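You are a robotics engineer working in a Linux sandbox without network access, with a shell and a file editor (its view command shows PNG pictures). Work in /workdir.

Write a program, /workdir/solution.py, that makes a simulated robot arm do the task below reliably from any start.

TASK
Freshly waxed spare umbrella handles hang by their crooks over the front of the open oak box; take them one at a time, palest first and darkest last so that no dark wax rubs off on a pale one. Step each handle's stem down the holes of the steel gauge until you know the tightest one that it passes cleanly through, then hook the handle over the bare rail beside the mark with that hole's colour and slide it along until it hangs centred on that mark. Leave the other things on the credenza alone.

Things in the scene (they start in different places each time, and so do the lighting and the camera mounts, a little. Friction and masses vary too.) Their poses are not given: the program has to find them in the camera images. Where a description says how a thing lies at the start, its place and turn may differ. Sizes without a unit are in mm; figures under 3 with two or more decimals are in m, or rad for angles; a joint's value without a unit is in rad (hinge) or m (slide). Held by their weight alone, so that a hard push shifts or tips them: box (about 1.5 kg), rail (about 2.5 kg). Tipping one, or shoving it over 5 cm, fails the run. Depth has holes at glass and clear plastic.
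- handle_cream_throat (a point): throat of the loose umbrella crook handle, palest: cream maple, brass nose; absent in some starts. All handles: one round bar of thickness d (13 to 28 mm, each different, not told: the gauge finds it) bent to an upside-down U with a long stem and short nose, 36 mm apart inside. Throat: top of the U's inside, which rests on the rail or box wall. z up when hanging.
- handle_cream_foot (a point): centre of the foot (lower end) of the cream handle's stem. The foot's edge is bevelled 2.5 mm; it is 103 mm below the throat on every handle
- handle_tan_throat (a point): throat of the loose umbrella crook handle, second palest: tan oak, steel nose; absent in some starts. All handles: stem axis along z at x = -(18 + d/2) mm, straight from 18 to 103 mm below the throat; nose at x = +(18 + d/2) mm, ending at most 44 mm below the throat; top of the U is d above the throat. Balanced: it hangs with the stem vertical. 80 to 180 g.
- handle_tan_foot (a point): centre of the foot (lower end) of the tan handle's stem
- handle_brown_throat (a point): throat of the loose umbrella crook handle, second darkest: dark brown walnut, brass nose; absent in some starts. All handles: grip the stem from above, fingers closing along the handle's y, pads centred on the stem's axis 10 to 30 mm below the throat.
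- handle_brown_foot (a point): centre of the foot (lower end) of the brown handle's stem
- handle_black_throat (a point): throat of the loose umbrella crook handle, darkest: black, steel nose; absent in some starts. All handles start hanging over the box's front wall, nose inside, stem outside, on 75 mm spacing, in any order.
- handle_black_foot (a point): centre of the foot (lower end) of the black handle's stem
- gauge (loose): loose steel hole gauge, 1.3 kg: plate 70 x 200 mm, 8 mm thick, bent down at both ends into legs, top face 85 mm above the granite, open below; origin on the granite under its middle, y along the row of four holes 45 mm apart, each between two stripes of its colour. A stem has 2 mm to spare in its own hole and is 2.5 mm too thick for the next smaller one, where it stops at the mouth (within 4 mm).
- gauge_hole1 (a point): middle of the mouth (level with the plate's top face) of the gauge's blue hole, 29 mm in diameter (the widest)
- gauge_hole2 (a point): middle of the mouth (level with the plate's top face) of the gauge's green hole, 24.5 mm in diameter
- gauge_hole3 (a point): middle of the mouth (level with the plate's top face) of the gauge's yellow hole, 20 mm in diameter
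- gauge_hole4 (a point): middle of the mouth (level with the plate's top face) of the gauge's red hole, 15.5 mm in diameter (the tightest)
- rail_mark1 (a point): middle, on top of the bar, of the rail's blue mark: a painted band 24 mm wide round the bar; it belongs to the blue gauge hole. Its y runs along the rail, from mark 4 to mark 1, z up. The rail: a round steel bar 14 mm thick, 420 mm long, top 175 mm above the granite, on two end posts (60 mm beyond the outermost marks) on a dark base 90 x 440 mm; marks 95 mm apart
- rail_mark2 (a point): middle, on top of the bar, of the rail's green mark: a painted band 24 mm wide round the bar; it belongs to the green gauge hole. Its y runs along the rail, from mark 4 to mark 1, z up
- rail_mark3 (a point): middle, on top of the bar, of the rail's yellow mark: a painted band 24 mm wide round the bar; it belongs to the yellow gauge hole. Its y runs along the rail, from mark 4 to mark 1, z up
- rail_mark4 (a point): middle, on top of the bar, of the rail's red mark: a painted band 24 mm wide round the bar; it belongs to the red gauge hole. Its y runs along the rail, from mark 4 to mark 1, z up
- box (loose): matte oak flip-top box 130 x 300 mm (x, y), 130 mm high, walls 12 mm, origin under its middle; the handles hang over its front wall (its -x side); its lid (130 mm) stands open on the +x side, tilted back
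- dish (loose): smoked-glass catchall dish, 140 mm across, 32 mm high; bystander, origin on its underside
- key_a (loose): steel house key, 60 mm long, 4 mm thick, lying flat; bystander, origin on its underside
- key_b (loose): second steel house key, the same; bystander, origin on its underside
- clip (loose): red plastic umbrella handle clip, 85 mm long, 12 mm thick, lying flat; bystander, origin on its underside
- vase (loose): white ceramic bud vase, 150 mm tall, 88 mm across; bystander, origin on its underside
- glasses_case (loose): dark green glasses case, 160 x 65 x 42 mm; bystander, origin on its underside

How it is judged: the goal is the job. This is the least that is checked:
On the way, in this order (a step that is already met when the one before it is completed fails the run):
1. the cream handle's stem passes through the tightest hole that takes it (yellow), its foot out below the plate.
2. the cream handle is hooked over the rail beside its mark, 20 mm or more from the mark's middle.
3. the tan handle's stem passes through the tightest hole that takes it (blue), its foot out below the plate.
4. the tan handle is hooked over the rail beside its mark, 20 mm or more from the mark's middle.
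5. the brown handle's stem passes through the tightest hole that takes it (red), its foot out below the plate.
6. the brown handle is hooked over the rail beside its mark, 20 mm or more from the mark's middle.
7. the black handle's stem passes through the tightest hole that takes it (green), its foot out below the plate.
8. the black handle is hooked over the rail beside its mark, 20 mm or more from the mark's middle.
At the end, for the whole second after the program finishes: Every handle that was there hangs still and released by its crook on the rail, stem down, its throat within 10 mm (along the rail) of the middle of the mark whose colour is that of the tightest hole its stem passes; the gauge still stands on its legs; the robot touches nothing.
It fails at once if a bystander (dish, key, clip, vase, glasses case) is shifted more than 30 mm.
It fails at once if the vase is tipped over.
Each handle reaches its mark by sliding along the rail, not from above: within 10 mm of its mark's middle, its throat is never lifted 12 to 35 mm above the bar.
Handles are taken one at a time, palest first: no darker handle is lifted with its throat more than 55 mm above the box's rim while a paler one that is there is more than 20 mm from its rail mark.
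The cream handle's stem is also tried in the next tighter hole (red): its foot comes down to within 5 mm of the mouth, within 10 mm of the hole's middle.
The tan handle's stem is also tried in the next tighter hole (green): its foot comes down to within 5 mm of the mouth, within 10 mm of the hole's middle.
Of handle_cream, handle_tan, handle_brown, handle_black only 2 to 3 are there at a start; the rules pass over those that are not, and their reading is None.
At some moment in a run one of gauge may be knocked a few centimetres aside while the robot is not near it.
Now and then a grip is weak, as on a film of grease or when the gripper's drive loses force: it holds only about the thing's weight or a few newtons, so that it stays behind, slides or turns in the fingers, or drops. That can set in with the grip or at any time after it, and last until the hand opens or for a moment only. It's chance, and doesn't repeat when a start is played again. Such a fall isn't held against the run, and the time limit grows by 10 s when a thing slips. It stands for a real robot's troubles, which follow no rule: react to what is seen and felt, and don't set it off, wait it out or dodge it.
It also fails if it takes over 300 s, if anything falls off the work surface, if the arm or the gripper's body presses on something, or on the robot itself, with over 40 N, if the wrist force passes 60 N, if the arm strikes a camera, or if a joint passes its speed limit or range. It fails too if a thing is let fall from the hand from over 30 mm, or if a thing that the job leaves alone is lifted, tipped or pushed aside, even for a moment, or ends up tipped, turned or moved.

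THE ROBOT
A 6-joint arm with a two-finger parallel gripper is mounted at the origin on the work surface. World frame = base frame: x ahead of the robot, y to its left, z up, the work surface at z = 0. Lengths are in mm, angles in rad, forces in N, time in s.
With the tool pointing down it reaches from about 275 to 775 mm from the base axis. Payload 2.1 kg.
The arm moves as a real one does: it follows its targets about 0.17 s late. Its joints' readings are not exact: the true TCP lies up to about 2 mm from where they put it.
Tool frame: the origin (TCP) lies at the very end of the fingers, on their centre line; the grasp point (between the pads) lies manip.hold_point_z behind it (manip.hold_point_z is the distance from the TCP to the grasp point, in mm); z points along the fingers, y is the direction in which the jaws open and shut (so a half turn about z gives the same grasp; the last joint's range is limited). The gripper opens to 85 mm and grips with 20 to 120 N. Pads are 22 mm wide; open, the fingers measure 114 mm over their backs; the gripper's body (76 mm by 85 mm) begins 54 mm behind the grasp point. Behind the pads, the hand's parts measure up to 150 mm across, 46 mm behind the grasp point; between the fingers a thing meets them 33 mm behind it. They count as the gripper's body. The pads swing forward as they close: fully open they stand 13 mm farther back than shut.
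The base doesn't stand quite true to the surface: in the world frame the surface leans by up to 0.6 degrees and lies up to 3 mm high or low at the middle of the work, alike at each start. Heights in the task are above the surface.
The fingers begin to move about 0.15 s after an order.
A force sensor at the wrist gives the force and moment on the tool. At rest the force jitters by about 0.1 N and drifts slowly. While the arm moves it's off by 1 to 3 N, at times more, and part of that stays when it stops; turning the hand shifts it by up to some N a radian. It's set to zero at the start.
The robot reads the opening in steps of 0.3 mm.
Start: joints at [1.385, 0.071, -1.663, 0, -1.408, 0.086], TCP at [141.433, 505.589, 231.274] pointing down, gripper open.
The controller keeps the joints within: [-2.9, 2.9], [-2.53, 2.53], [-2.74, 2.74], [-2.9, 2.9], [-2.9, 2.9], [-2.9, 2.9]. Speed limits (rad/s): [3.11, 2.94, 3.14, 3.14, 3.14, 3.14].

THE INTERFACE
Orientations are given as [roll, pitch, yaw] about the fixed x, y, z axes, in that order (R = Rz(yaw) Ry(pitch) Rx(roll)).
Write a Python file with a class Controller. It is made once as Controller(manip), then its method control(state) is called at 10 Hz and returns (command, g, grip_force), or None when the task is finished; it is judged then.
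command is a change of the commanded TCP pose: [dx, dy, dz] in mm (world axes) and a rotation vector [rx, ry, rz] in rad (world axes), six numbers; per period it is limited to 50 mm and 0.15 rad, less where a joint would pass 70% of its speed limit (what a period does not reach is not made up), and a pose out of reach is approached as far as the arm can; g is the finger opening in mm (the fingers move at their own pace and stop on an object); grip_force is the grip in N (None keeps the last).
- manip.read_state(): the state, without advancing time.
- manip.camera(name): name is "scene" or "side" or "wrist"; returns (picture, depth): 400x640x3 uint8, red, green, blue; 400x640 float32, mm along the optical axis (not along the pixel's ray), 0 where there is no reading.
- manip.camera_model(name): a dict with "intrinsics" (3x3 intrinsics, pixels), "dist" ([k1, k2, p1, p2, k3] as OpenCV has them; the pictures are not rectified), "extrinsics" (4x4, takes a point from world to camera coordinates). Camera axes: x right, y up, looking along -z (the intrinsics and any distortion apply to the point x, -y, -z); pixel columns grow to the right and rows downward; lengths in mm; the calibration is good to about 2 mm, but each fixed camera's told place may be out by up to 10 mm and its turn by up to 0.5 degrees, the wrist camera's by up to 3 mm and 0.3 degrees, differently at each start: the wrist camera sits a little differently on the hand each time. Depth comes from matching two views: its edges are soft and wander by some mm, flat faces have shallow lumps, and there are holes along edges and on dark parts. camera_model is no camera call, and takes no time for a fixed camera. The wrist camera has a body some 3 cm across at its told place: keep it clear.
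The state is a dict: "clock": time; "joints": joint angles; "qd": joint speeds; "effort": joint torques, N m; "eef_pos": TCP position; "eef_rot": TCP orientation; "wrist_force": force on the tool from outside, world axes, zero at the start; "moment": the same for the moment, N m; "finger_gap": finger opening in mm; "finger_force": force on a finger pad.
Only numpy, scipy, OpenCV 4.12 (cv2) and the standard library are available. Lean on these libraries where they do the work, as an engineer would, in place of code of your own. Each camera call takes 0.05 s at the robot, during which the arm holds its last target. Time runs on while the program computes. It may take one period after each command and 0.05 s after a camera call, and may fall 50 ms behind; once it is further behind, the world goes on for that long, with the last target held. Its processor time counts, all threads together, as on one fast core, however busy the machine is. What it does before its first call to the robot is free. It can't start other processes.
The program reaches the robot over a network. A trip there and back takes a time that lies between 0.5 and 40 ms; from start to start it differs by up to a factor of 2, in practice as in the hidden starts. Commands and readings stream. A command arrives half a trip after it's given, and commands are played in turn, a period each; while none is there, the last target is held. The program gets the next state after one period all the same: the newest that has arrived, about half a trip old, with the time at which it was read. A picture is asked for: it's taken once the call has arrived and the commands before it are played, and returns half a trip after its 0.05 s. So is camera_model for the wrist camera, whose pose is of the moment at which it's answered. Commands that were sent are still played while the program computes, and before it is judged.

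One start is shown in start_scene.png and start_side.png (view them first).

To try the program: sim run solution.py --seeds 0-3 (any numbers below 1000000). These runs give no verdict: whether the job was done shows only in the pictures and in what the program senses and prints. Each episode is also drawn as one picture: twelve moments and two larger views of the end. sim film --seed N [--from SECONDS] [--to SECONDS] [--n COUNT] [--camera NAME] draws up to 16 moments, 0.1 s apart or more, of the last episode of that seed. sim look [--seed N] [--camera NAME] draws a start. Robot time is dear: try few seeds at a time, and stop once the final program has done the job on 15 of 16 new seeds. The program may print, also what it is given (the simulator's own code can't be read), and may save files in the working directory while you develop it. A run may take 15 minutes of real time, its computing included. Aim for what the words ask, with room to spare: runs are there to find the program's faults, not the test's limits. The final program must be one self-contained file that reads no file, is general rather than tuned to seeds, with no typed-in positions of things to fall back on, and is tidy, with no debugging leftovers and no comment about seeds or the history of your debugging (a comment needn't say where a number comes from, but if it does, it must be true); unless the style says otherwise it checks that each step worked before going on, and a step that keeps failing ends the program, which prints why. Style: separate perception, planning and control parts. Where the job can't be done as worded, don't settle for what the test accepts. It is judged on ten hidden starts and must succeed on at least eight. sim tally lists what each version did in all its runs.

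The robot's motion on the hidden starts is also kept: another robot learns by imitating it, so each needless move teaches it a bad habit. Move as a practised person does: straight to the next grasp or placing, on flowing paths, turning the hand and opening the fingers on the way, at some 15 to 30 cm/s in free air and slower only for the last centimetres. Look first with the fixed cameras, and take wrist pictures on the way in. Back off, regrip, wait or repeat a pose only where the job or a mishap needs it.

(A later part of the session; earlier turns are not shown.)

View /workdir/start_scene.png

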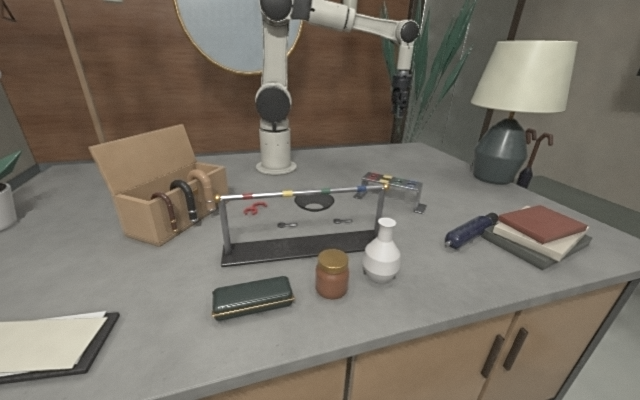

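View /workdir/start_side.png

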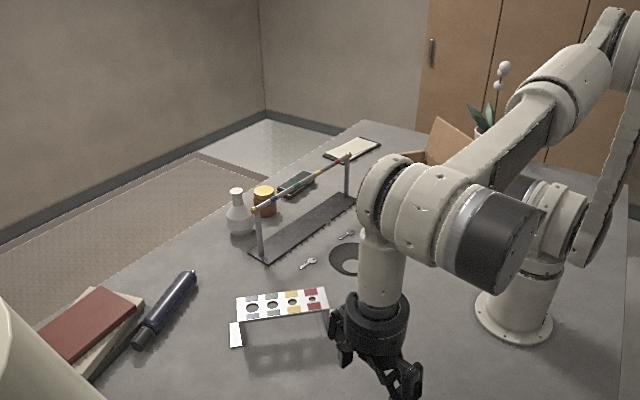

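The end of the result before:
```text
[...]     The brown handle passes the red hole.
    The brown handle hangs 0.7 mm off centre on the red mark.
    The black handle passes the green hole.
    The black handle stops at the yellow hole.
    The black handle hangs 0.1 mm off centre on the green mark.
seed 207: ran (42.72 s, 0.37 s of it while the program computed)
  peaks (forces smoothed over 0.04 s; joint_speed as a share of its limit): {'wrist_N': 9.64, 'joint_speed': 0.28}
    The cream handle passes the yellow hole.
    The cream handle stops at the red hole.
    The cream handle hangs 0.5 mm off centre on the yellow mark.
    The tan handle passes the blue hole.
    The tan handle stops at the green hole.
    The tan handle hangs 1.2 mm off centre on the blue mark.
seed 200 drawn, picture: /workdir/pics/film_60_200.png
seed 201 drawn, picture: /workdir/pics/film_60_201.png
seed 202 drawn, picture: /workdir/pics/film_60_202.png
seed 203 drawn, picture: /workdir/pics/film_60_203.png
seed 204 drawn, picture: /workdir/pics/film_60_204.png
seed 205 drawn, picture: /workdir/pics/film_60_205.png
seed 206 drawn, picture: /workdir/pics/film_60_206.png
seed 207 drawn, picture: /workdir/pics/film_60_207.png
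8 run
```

```bash
cd /workdir; sim run solution.py --seeds 208-215 | grep -v printed; python3 - <<'E'
import cv2,glob,numpy as np
for k,R in enumerate((range(200,208),range(208,216))):
    I=[cv2.imread(glob.glob(f'pics/film_*_{s}.png')[0])[675:] for s in R]
    cv2.imwrite('ab'[k]+'.png',cv2.resize(np.vstack([np.hstack(I[i:i+2]) for i in range(0,8,2)]),None,fx=.82,fy=.82,interpolation=cv2.INTER_AREA))
E
```

View /workdir/a.png

View /workdir/b.png

```text
seed 208: ran (39.95 s, 0.16 s of it while the program computed)
  peaks (forces smoothed over 0.04 s; joint_speed as a share of its limit): {'wrist_N': 8.96, 'joint_speed': 0.32}
    The cream handle passes the yellow hole.
    The cream handle stops at the red hole.
    The cream handle hangs 1.9 mm off centre on the yellow mark.
    The brown handle passes the red hole.
    The brown handle hangs 2.3 mm off centre on the red mark.
seed 209: ran (60.26 s, 0.34 s of it while the program computed)
  peaks (forces smoothed over 0.04 s; joint_speed as a share of its limit): {'wrist_N': 9.31, 'joint_speed': 0.26}
    The cream handle passes the yellow hole.
    The cream handle stops at the red hole.
    The cream handle hangs 0.3 mm off centre on the yellow mark.
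    The tan handle passes the blue hole.
    The tan handle stops at the green hole.
    The tan handle hangs 0.4 mm off centre on the blue mark.
    The brown handle passes the red hole.
    The brown handle hangs 0.2 mm off centre on the red mark.
seed 210: ran (41.47 s)
  peaks (forces smoothed over 0.04 s; joint_speed as a share of its limit): {'wrist_N': 8.94, 'joint_speed': 0.32}
    The tan handle passes the blue hole.
    The tan handle stops at the green hole.
    The tan handle hangs 0.7 mm off centre on the blue mark.
    The brown handle passes the red hole.
    The brown handle hangs 1.5 mm off centre on the red mark.
seed 211: ran (61.18 s, 0.1 s of it while the program computed)
  peaks (forces smoothed over 0.04 s; joint_speed as a share of its limit): {'wrist_N': 10.38, 'joint_speed': 0.34}
    The tan handle passes the blue hole.
    The tan handle stops at the green hole.
    The tan handle hangs 0.2 mm off centre on the blue mark.
    The brown handle passes the red hole.
    The brown handle hangs 0.5 mm off centre on the red mark.
    The black handle passes the green hole.
    The black handle stops at the yellow hole.
    The black handle hangs 0.2 mm off centre on the green mark.
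seed 212: ran (41.33 s, 0.2 s of it while the program computed)
  peaks (forces smoothed over 0.04 s; joint_speed as a share of its limit): {'wrist_N': 9.58, 'joint_speed': 0.32}
    The brown handle passes the red hole.
    The brown handle hangs 0.3 mm off centre on the red mark.
    The black handle passes the green hole.
    The black handle stops at the yellow hole.
    The black handle hangs 0.2 mm off centre on the green mark.
seed 213: ran (59.13 s, 0.15 s of it while the program computed)
  peaks (forces smoothed over 0.04 s; joint_speed as a share of its limit): {'wrist_N': 9.58, 'joint_speed': 0.37}
    The cream handle passes the yellow hole.
    The cream handle stops at the red hole.
    The cream handle hangs 1.6 mm off centre on the yellow mark.
    The brown handle passes the red hole.
    The brown handle hangs 1.1 mm off centre on the red mark.
    The black handle passes the green hole.
    The black handle stops at the yellow hole.
    The black handle hangs 0.6 mm off centre on the green mark.
seed 214: ran (60.1 s, 0.19 s of it while the program computed)
  peaks (forces smoothed over 0.04 s; joint_speed as a share of its limit): {'wrist_N': 8.3, 'joint_speed': 0.36}
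    The cream handle passes the yellow hole.
    The cream handle stops at the red hole.
    The cream handle hangs 0.8 mm off centre on the yellow mark.
    The tan handle passes the blue hole.
    The tan handle stops at the green hole.
    The tan handle hangs 0.5 mm off centre on the blue mark.
    The brown handle passes the red hole.
    The brown handle hangs 0.4 mm off centre on the red mark.
seed 215: ran (63.25 s, 0.09 s of it while the program computed)
  peaks (forces smoothed over 0.04 s; joint_speed as a share of its limit): {'wrist_N': 7.61, 'joint_speed': 0.36}
    The cream handle passes the yellow hole.
    The cream handle stops at the red hole.
    The cream handle hangs 0.5 mm off centre on the yellow mark.
    The brown handle passes the red hole.
    The brown handle hangs 0.4 mm off centre on the red mark.
    The black handle passes the green hole.
    The black handle stops at the yellow hole.
    The black handle hangs 0.1 mm off centre on the green mark.
seed 208 drawn, picture: /workdir/pics/film_68_208.png
seed 209 drawn, picture: /workdir/pics/film_68_209.png
seed 210 drawn, picture: /workdir/pics/film_68_210.png
seed 211 drawn, picture: /workdir/pics/film_68_211.png
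seed 212 drawn, picture: /workdir/pics/film_68_212.png
seed 213 drawn, picture: /workdir/pics/film_68_213.png
seed 214 drawn, picture: /workdir/pics/film_68_214.png
seed 215 drawn, picture: /workdir/pics/film_68_215.png
8 run
```

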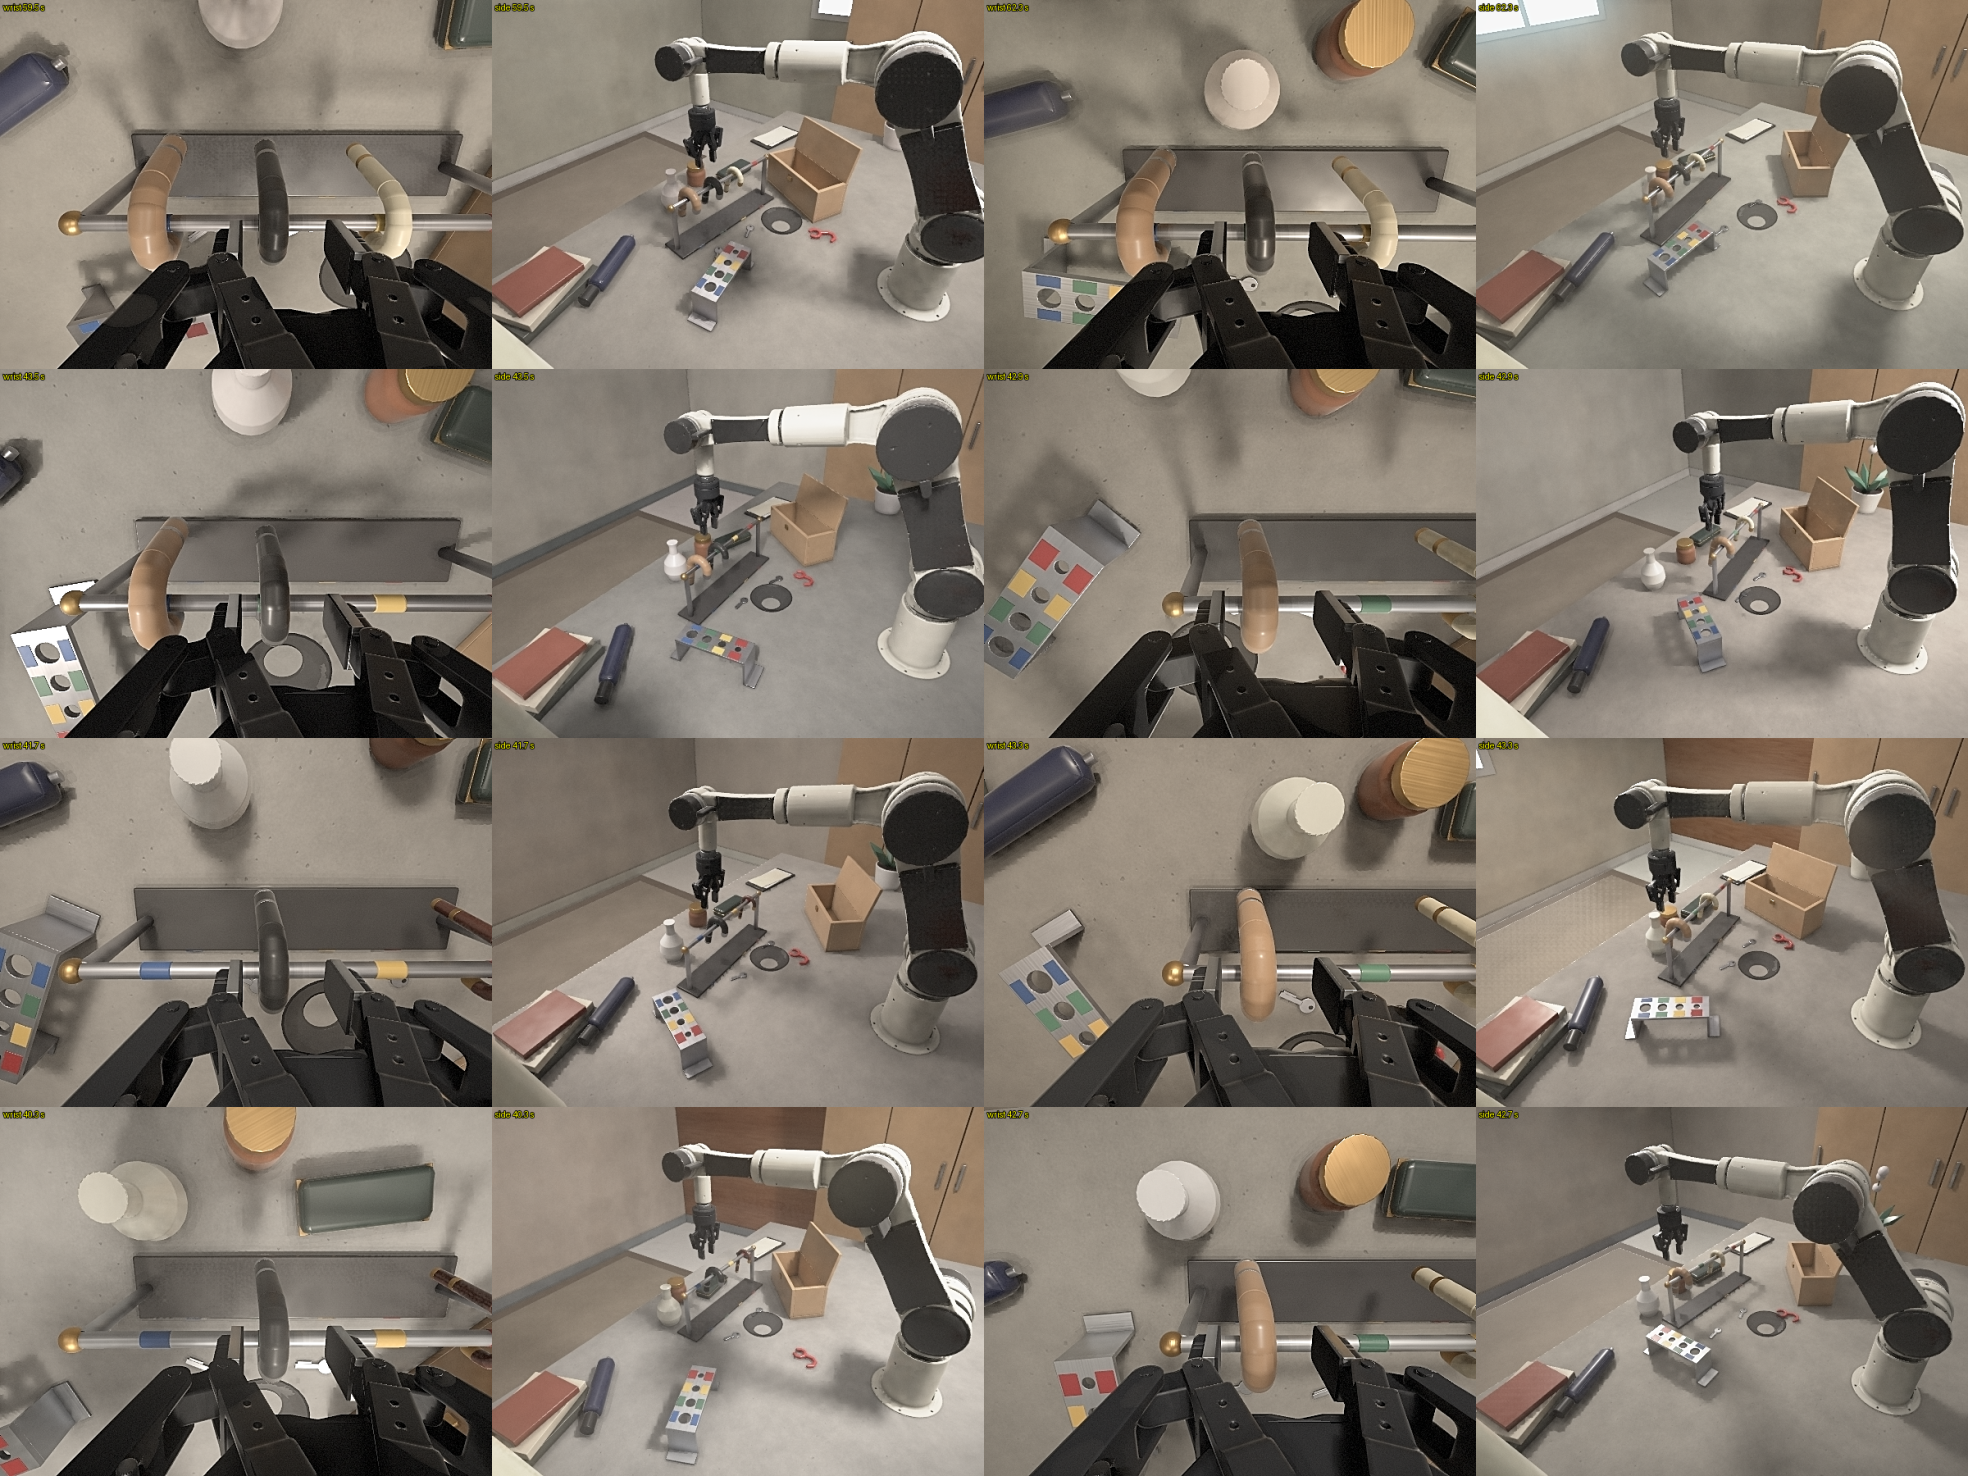

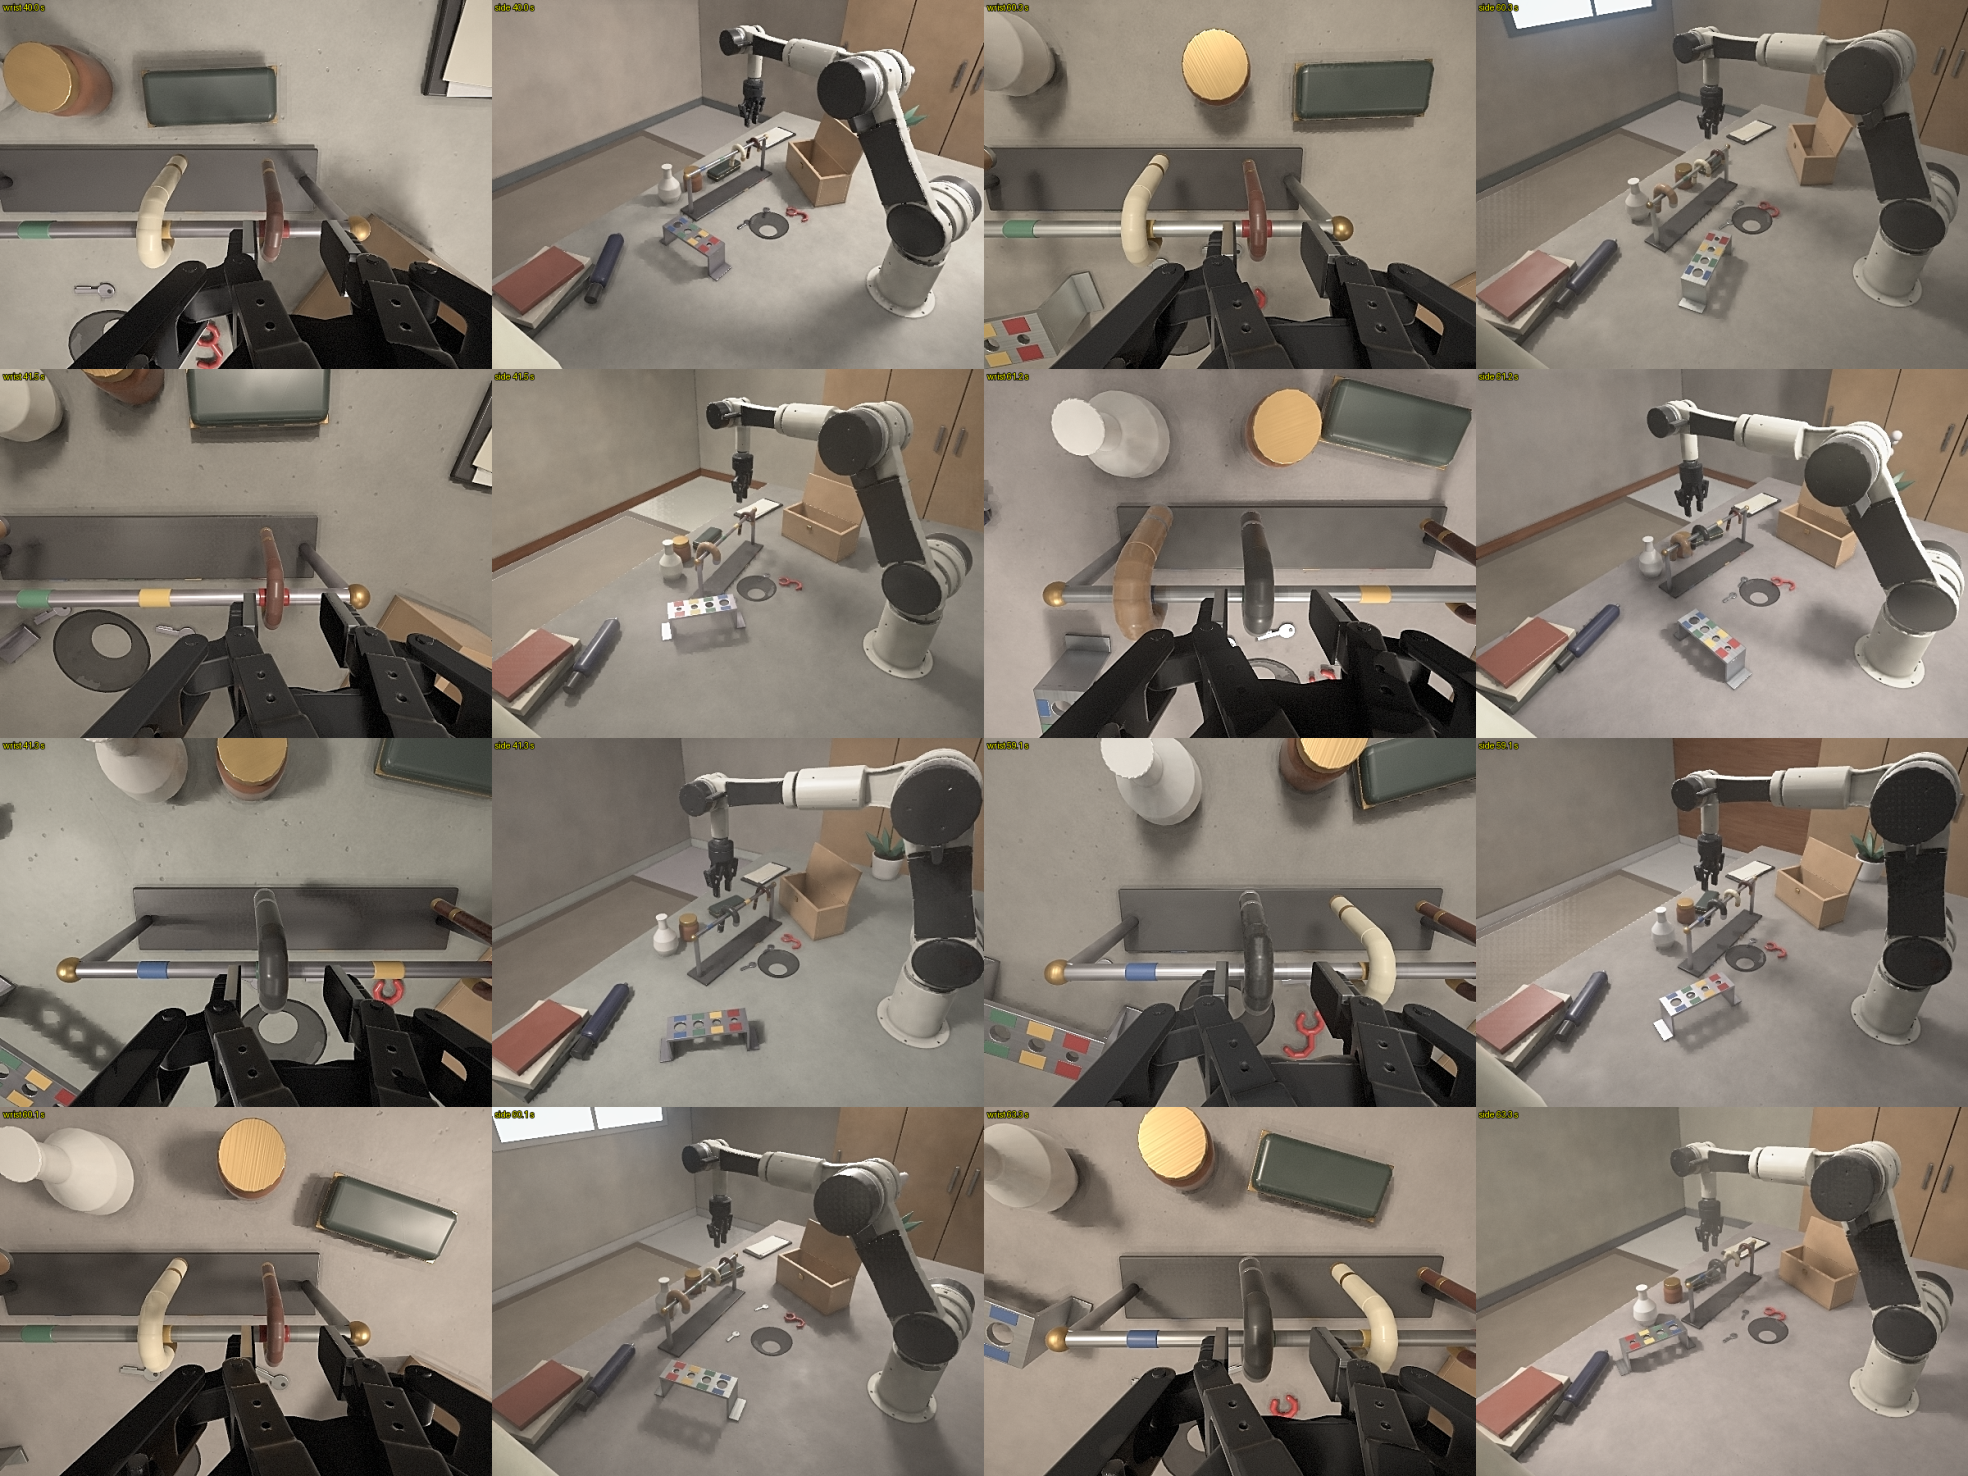

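```bash
cd /workdir && md5sum solution.py && python3 -m py_compile solution.py && sim tally | tail -30
```

```text
a0f9eed7d3638eaf5669ce0b27cf3c14  solution.py
versions 1-3: 14 runs
version 4, dev.py: 8 runs, on seeds 5-12; peak wrist force 10 N, highest fall 0 mm, largest shift of a thing to be left alone 18 mm
version 5, dev.py: 4 runs, on seeds 0-3; peak wrist force 31 N, highest fall 139 mm, largest shift of a thing to be left alone 29 mm
version 6, dev.py: 4 runs, on seeds 0-2,5; peak wrist force 35 N, highest fall 152 mm, largest shift of a thing to be left alone 18 mm
version 7, dev.py: 3 runs, on seeds 1,3,5; peak wrist force 12 N, highest fall 119 mm, largest shift of a thing to be left alone 18 mm
version 8, dev.py: 3 runs, on seeds 1,3,5; peak wrist force 34 N, highest fall 59 mm, largest shift of a thing to be left alone 18 mm
version 9, dev.py: 2 runs, on seeds 3,5; peak wrist force 21 N, highest fall 97 mm, largest shift of a thing to be left alone 19 mm
version 10, dev.py: 1 runs, on seeds 5; peak wrist force 13 N, highest fall 48 mm, largest shift of a thing to be left alone 18 mm
version 11, solution.py: 8 runs, on seeds 100-107; peak wrist force 19 N, highest fall 2 mm, largest shift of a thing to be left alone 0 mm
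version 12, dev.py: 1 runs, on seeds 104; peak wrist force 9 N, highest fall 0 mm, largest shift of a thing to be left alone 0 mm
version 13, dev.py: 1 runs, on seeds 5; peak wrist force 18 N, highest fall 45 mm, largest shift of a thing to be left alone 18 mm
version 14, dev.py: 3 runs, on seeds 7,12,104; peak wrist force 11 N, highest fall 0 mm, largest shift of a thing to be left alone 0 mm
version 15, solution.py as it stands: 16 runs, on seeds 200-215; peak wrist force 11 N, highest fall 0 mm, largest shift of a thing to be left alone 0 mm
```

```bash
cd /workdir && sim film --seed 5 --n 16 --camera scene; sim film --seed 5 --n 16 --camera side; ls -t | head; cat events.txt
```

```text
picture: /workdir/pics/part_7_5.png
picture: /workdir/pics/part_8_5.png
pics
__pycache__
b.png
a.png
solution.py
ed13.py
data
last.txt
dev.py
ed12.py
{3:[(0,'hook/follow',2,2.0,1),(1,'gauge/carry',10,1.56,2)],
 5:[(1,'try_hole/follow',1,1.47,999)]}
```

View /workdir/pics/part_7_5.png

View /workdir/pics/part_8_5.png

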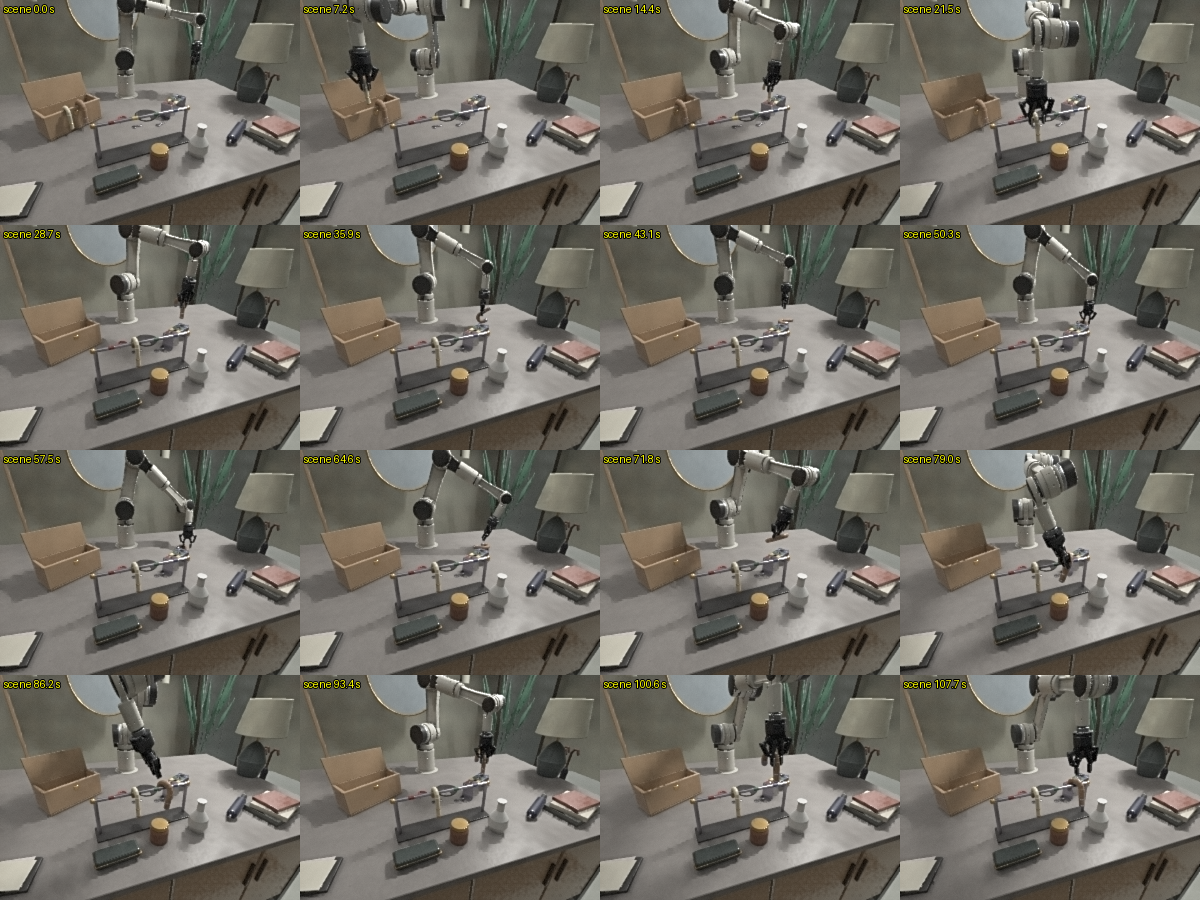

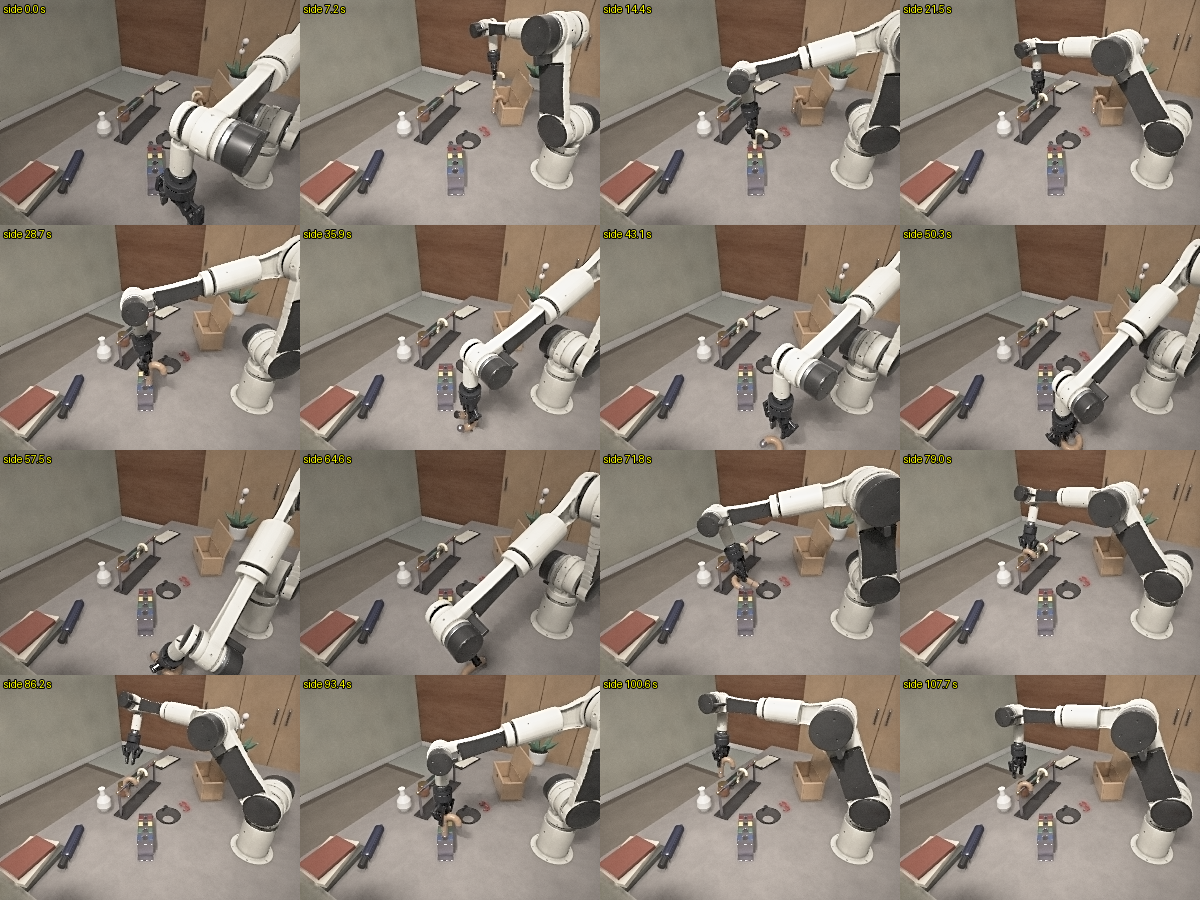

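```bash
cd /workdir && sim film --seed 5 --from 0 --to 107 --n 2 --camera scene; sim film --seed 5 --from 4 --to 107 --n 2 --camera side
```

```text
picture: /workdir/pics/part_9_5.png
picture: /workdir/pics/part_10_5.png
```

View /workdir/pics/part_9_5.png

View /workdir/pics/part_10_5.png

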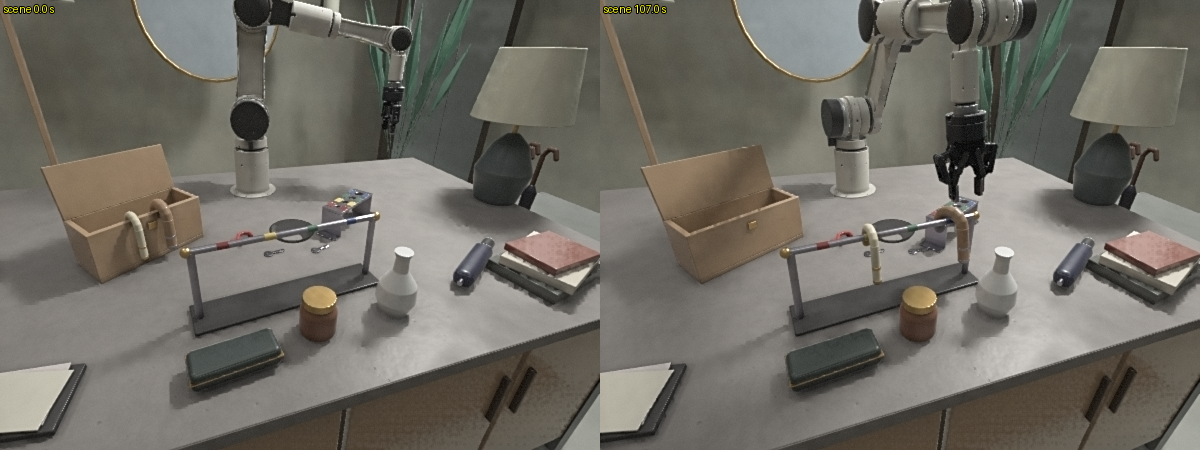

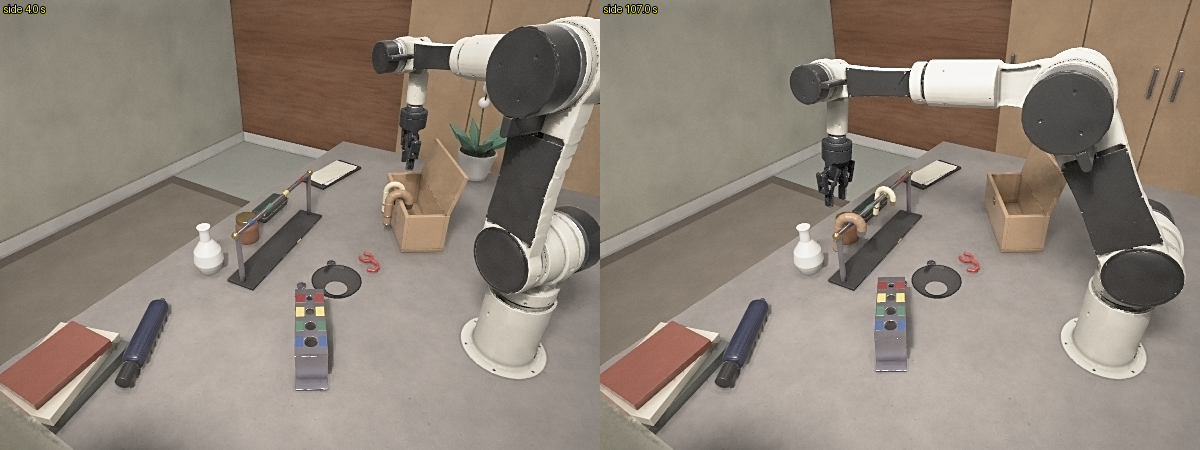

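```bash
cd /workdir && sim film --seed 5 --from 21.5 --to 27.5 --n 4 --camera scene
```

```text
picture: /workdir/pics/part_11_5.png
```

View /workdir/pics/part_11_5.png

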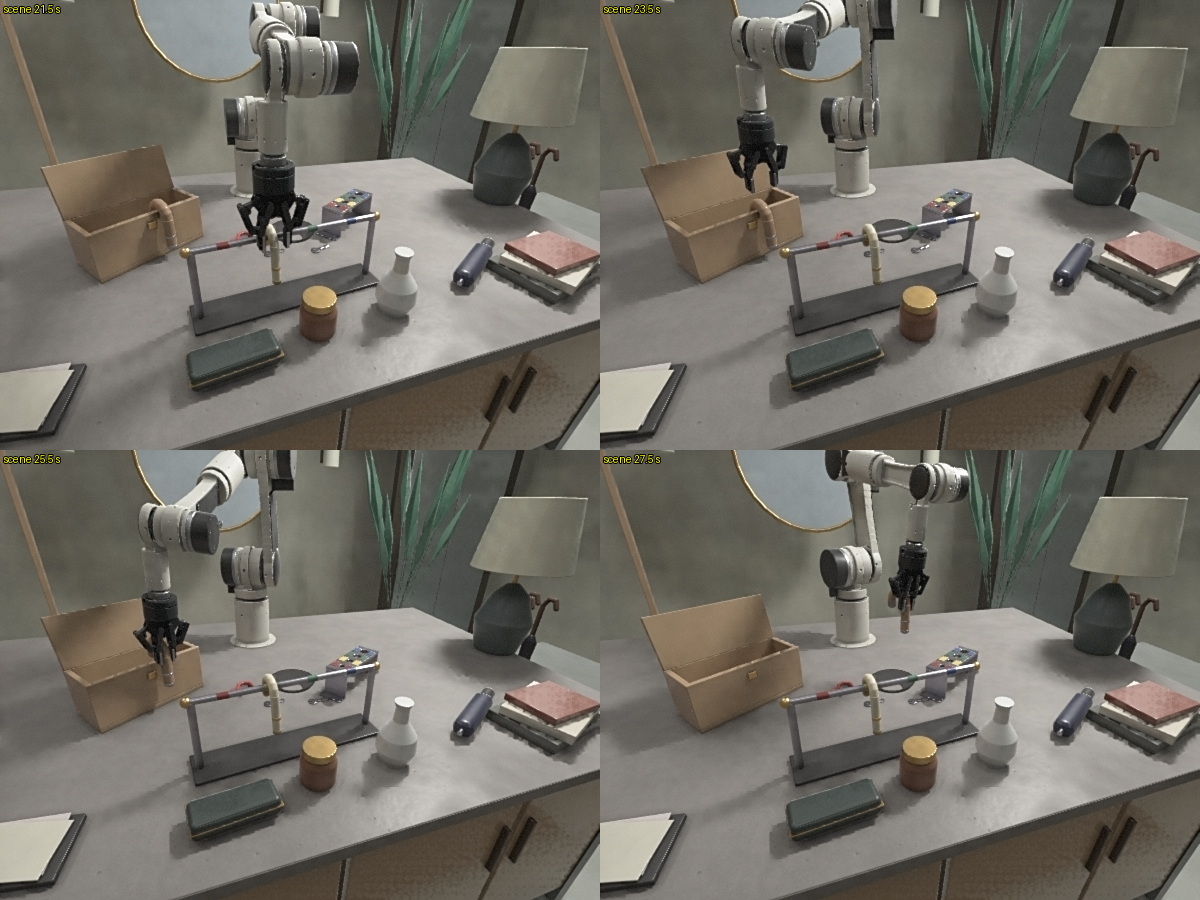

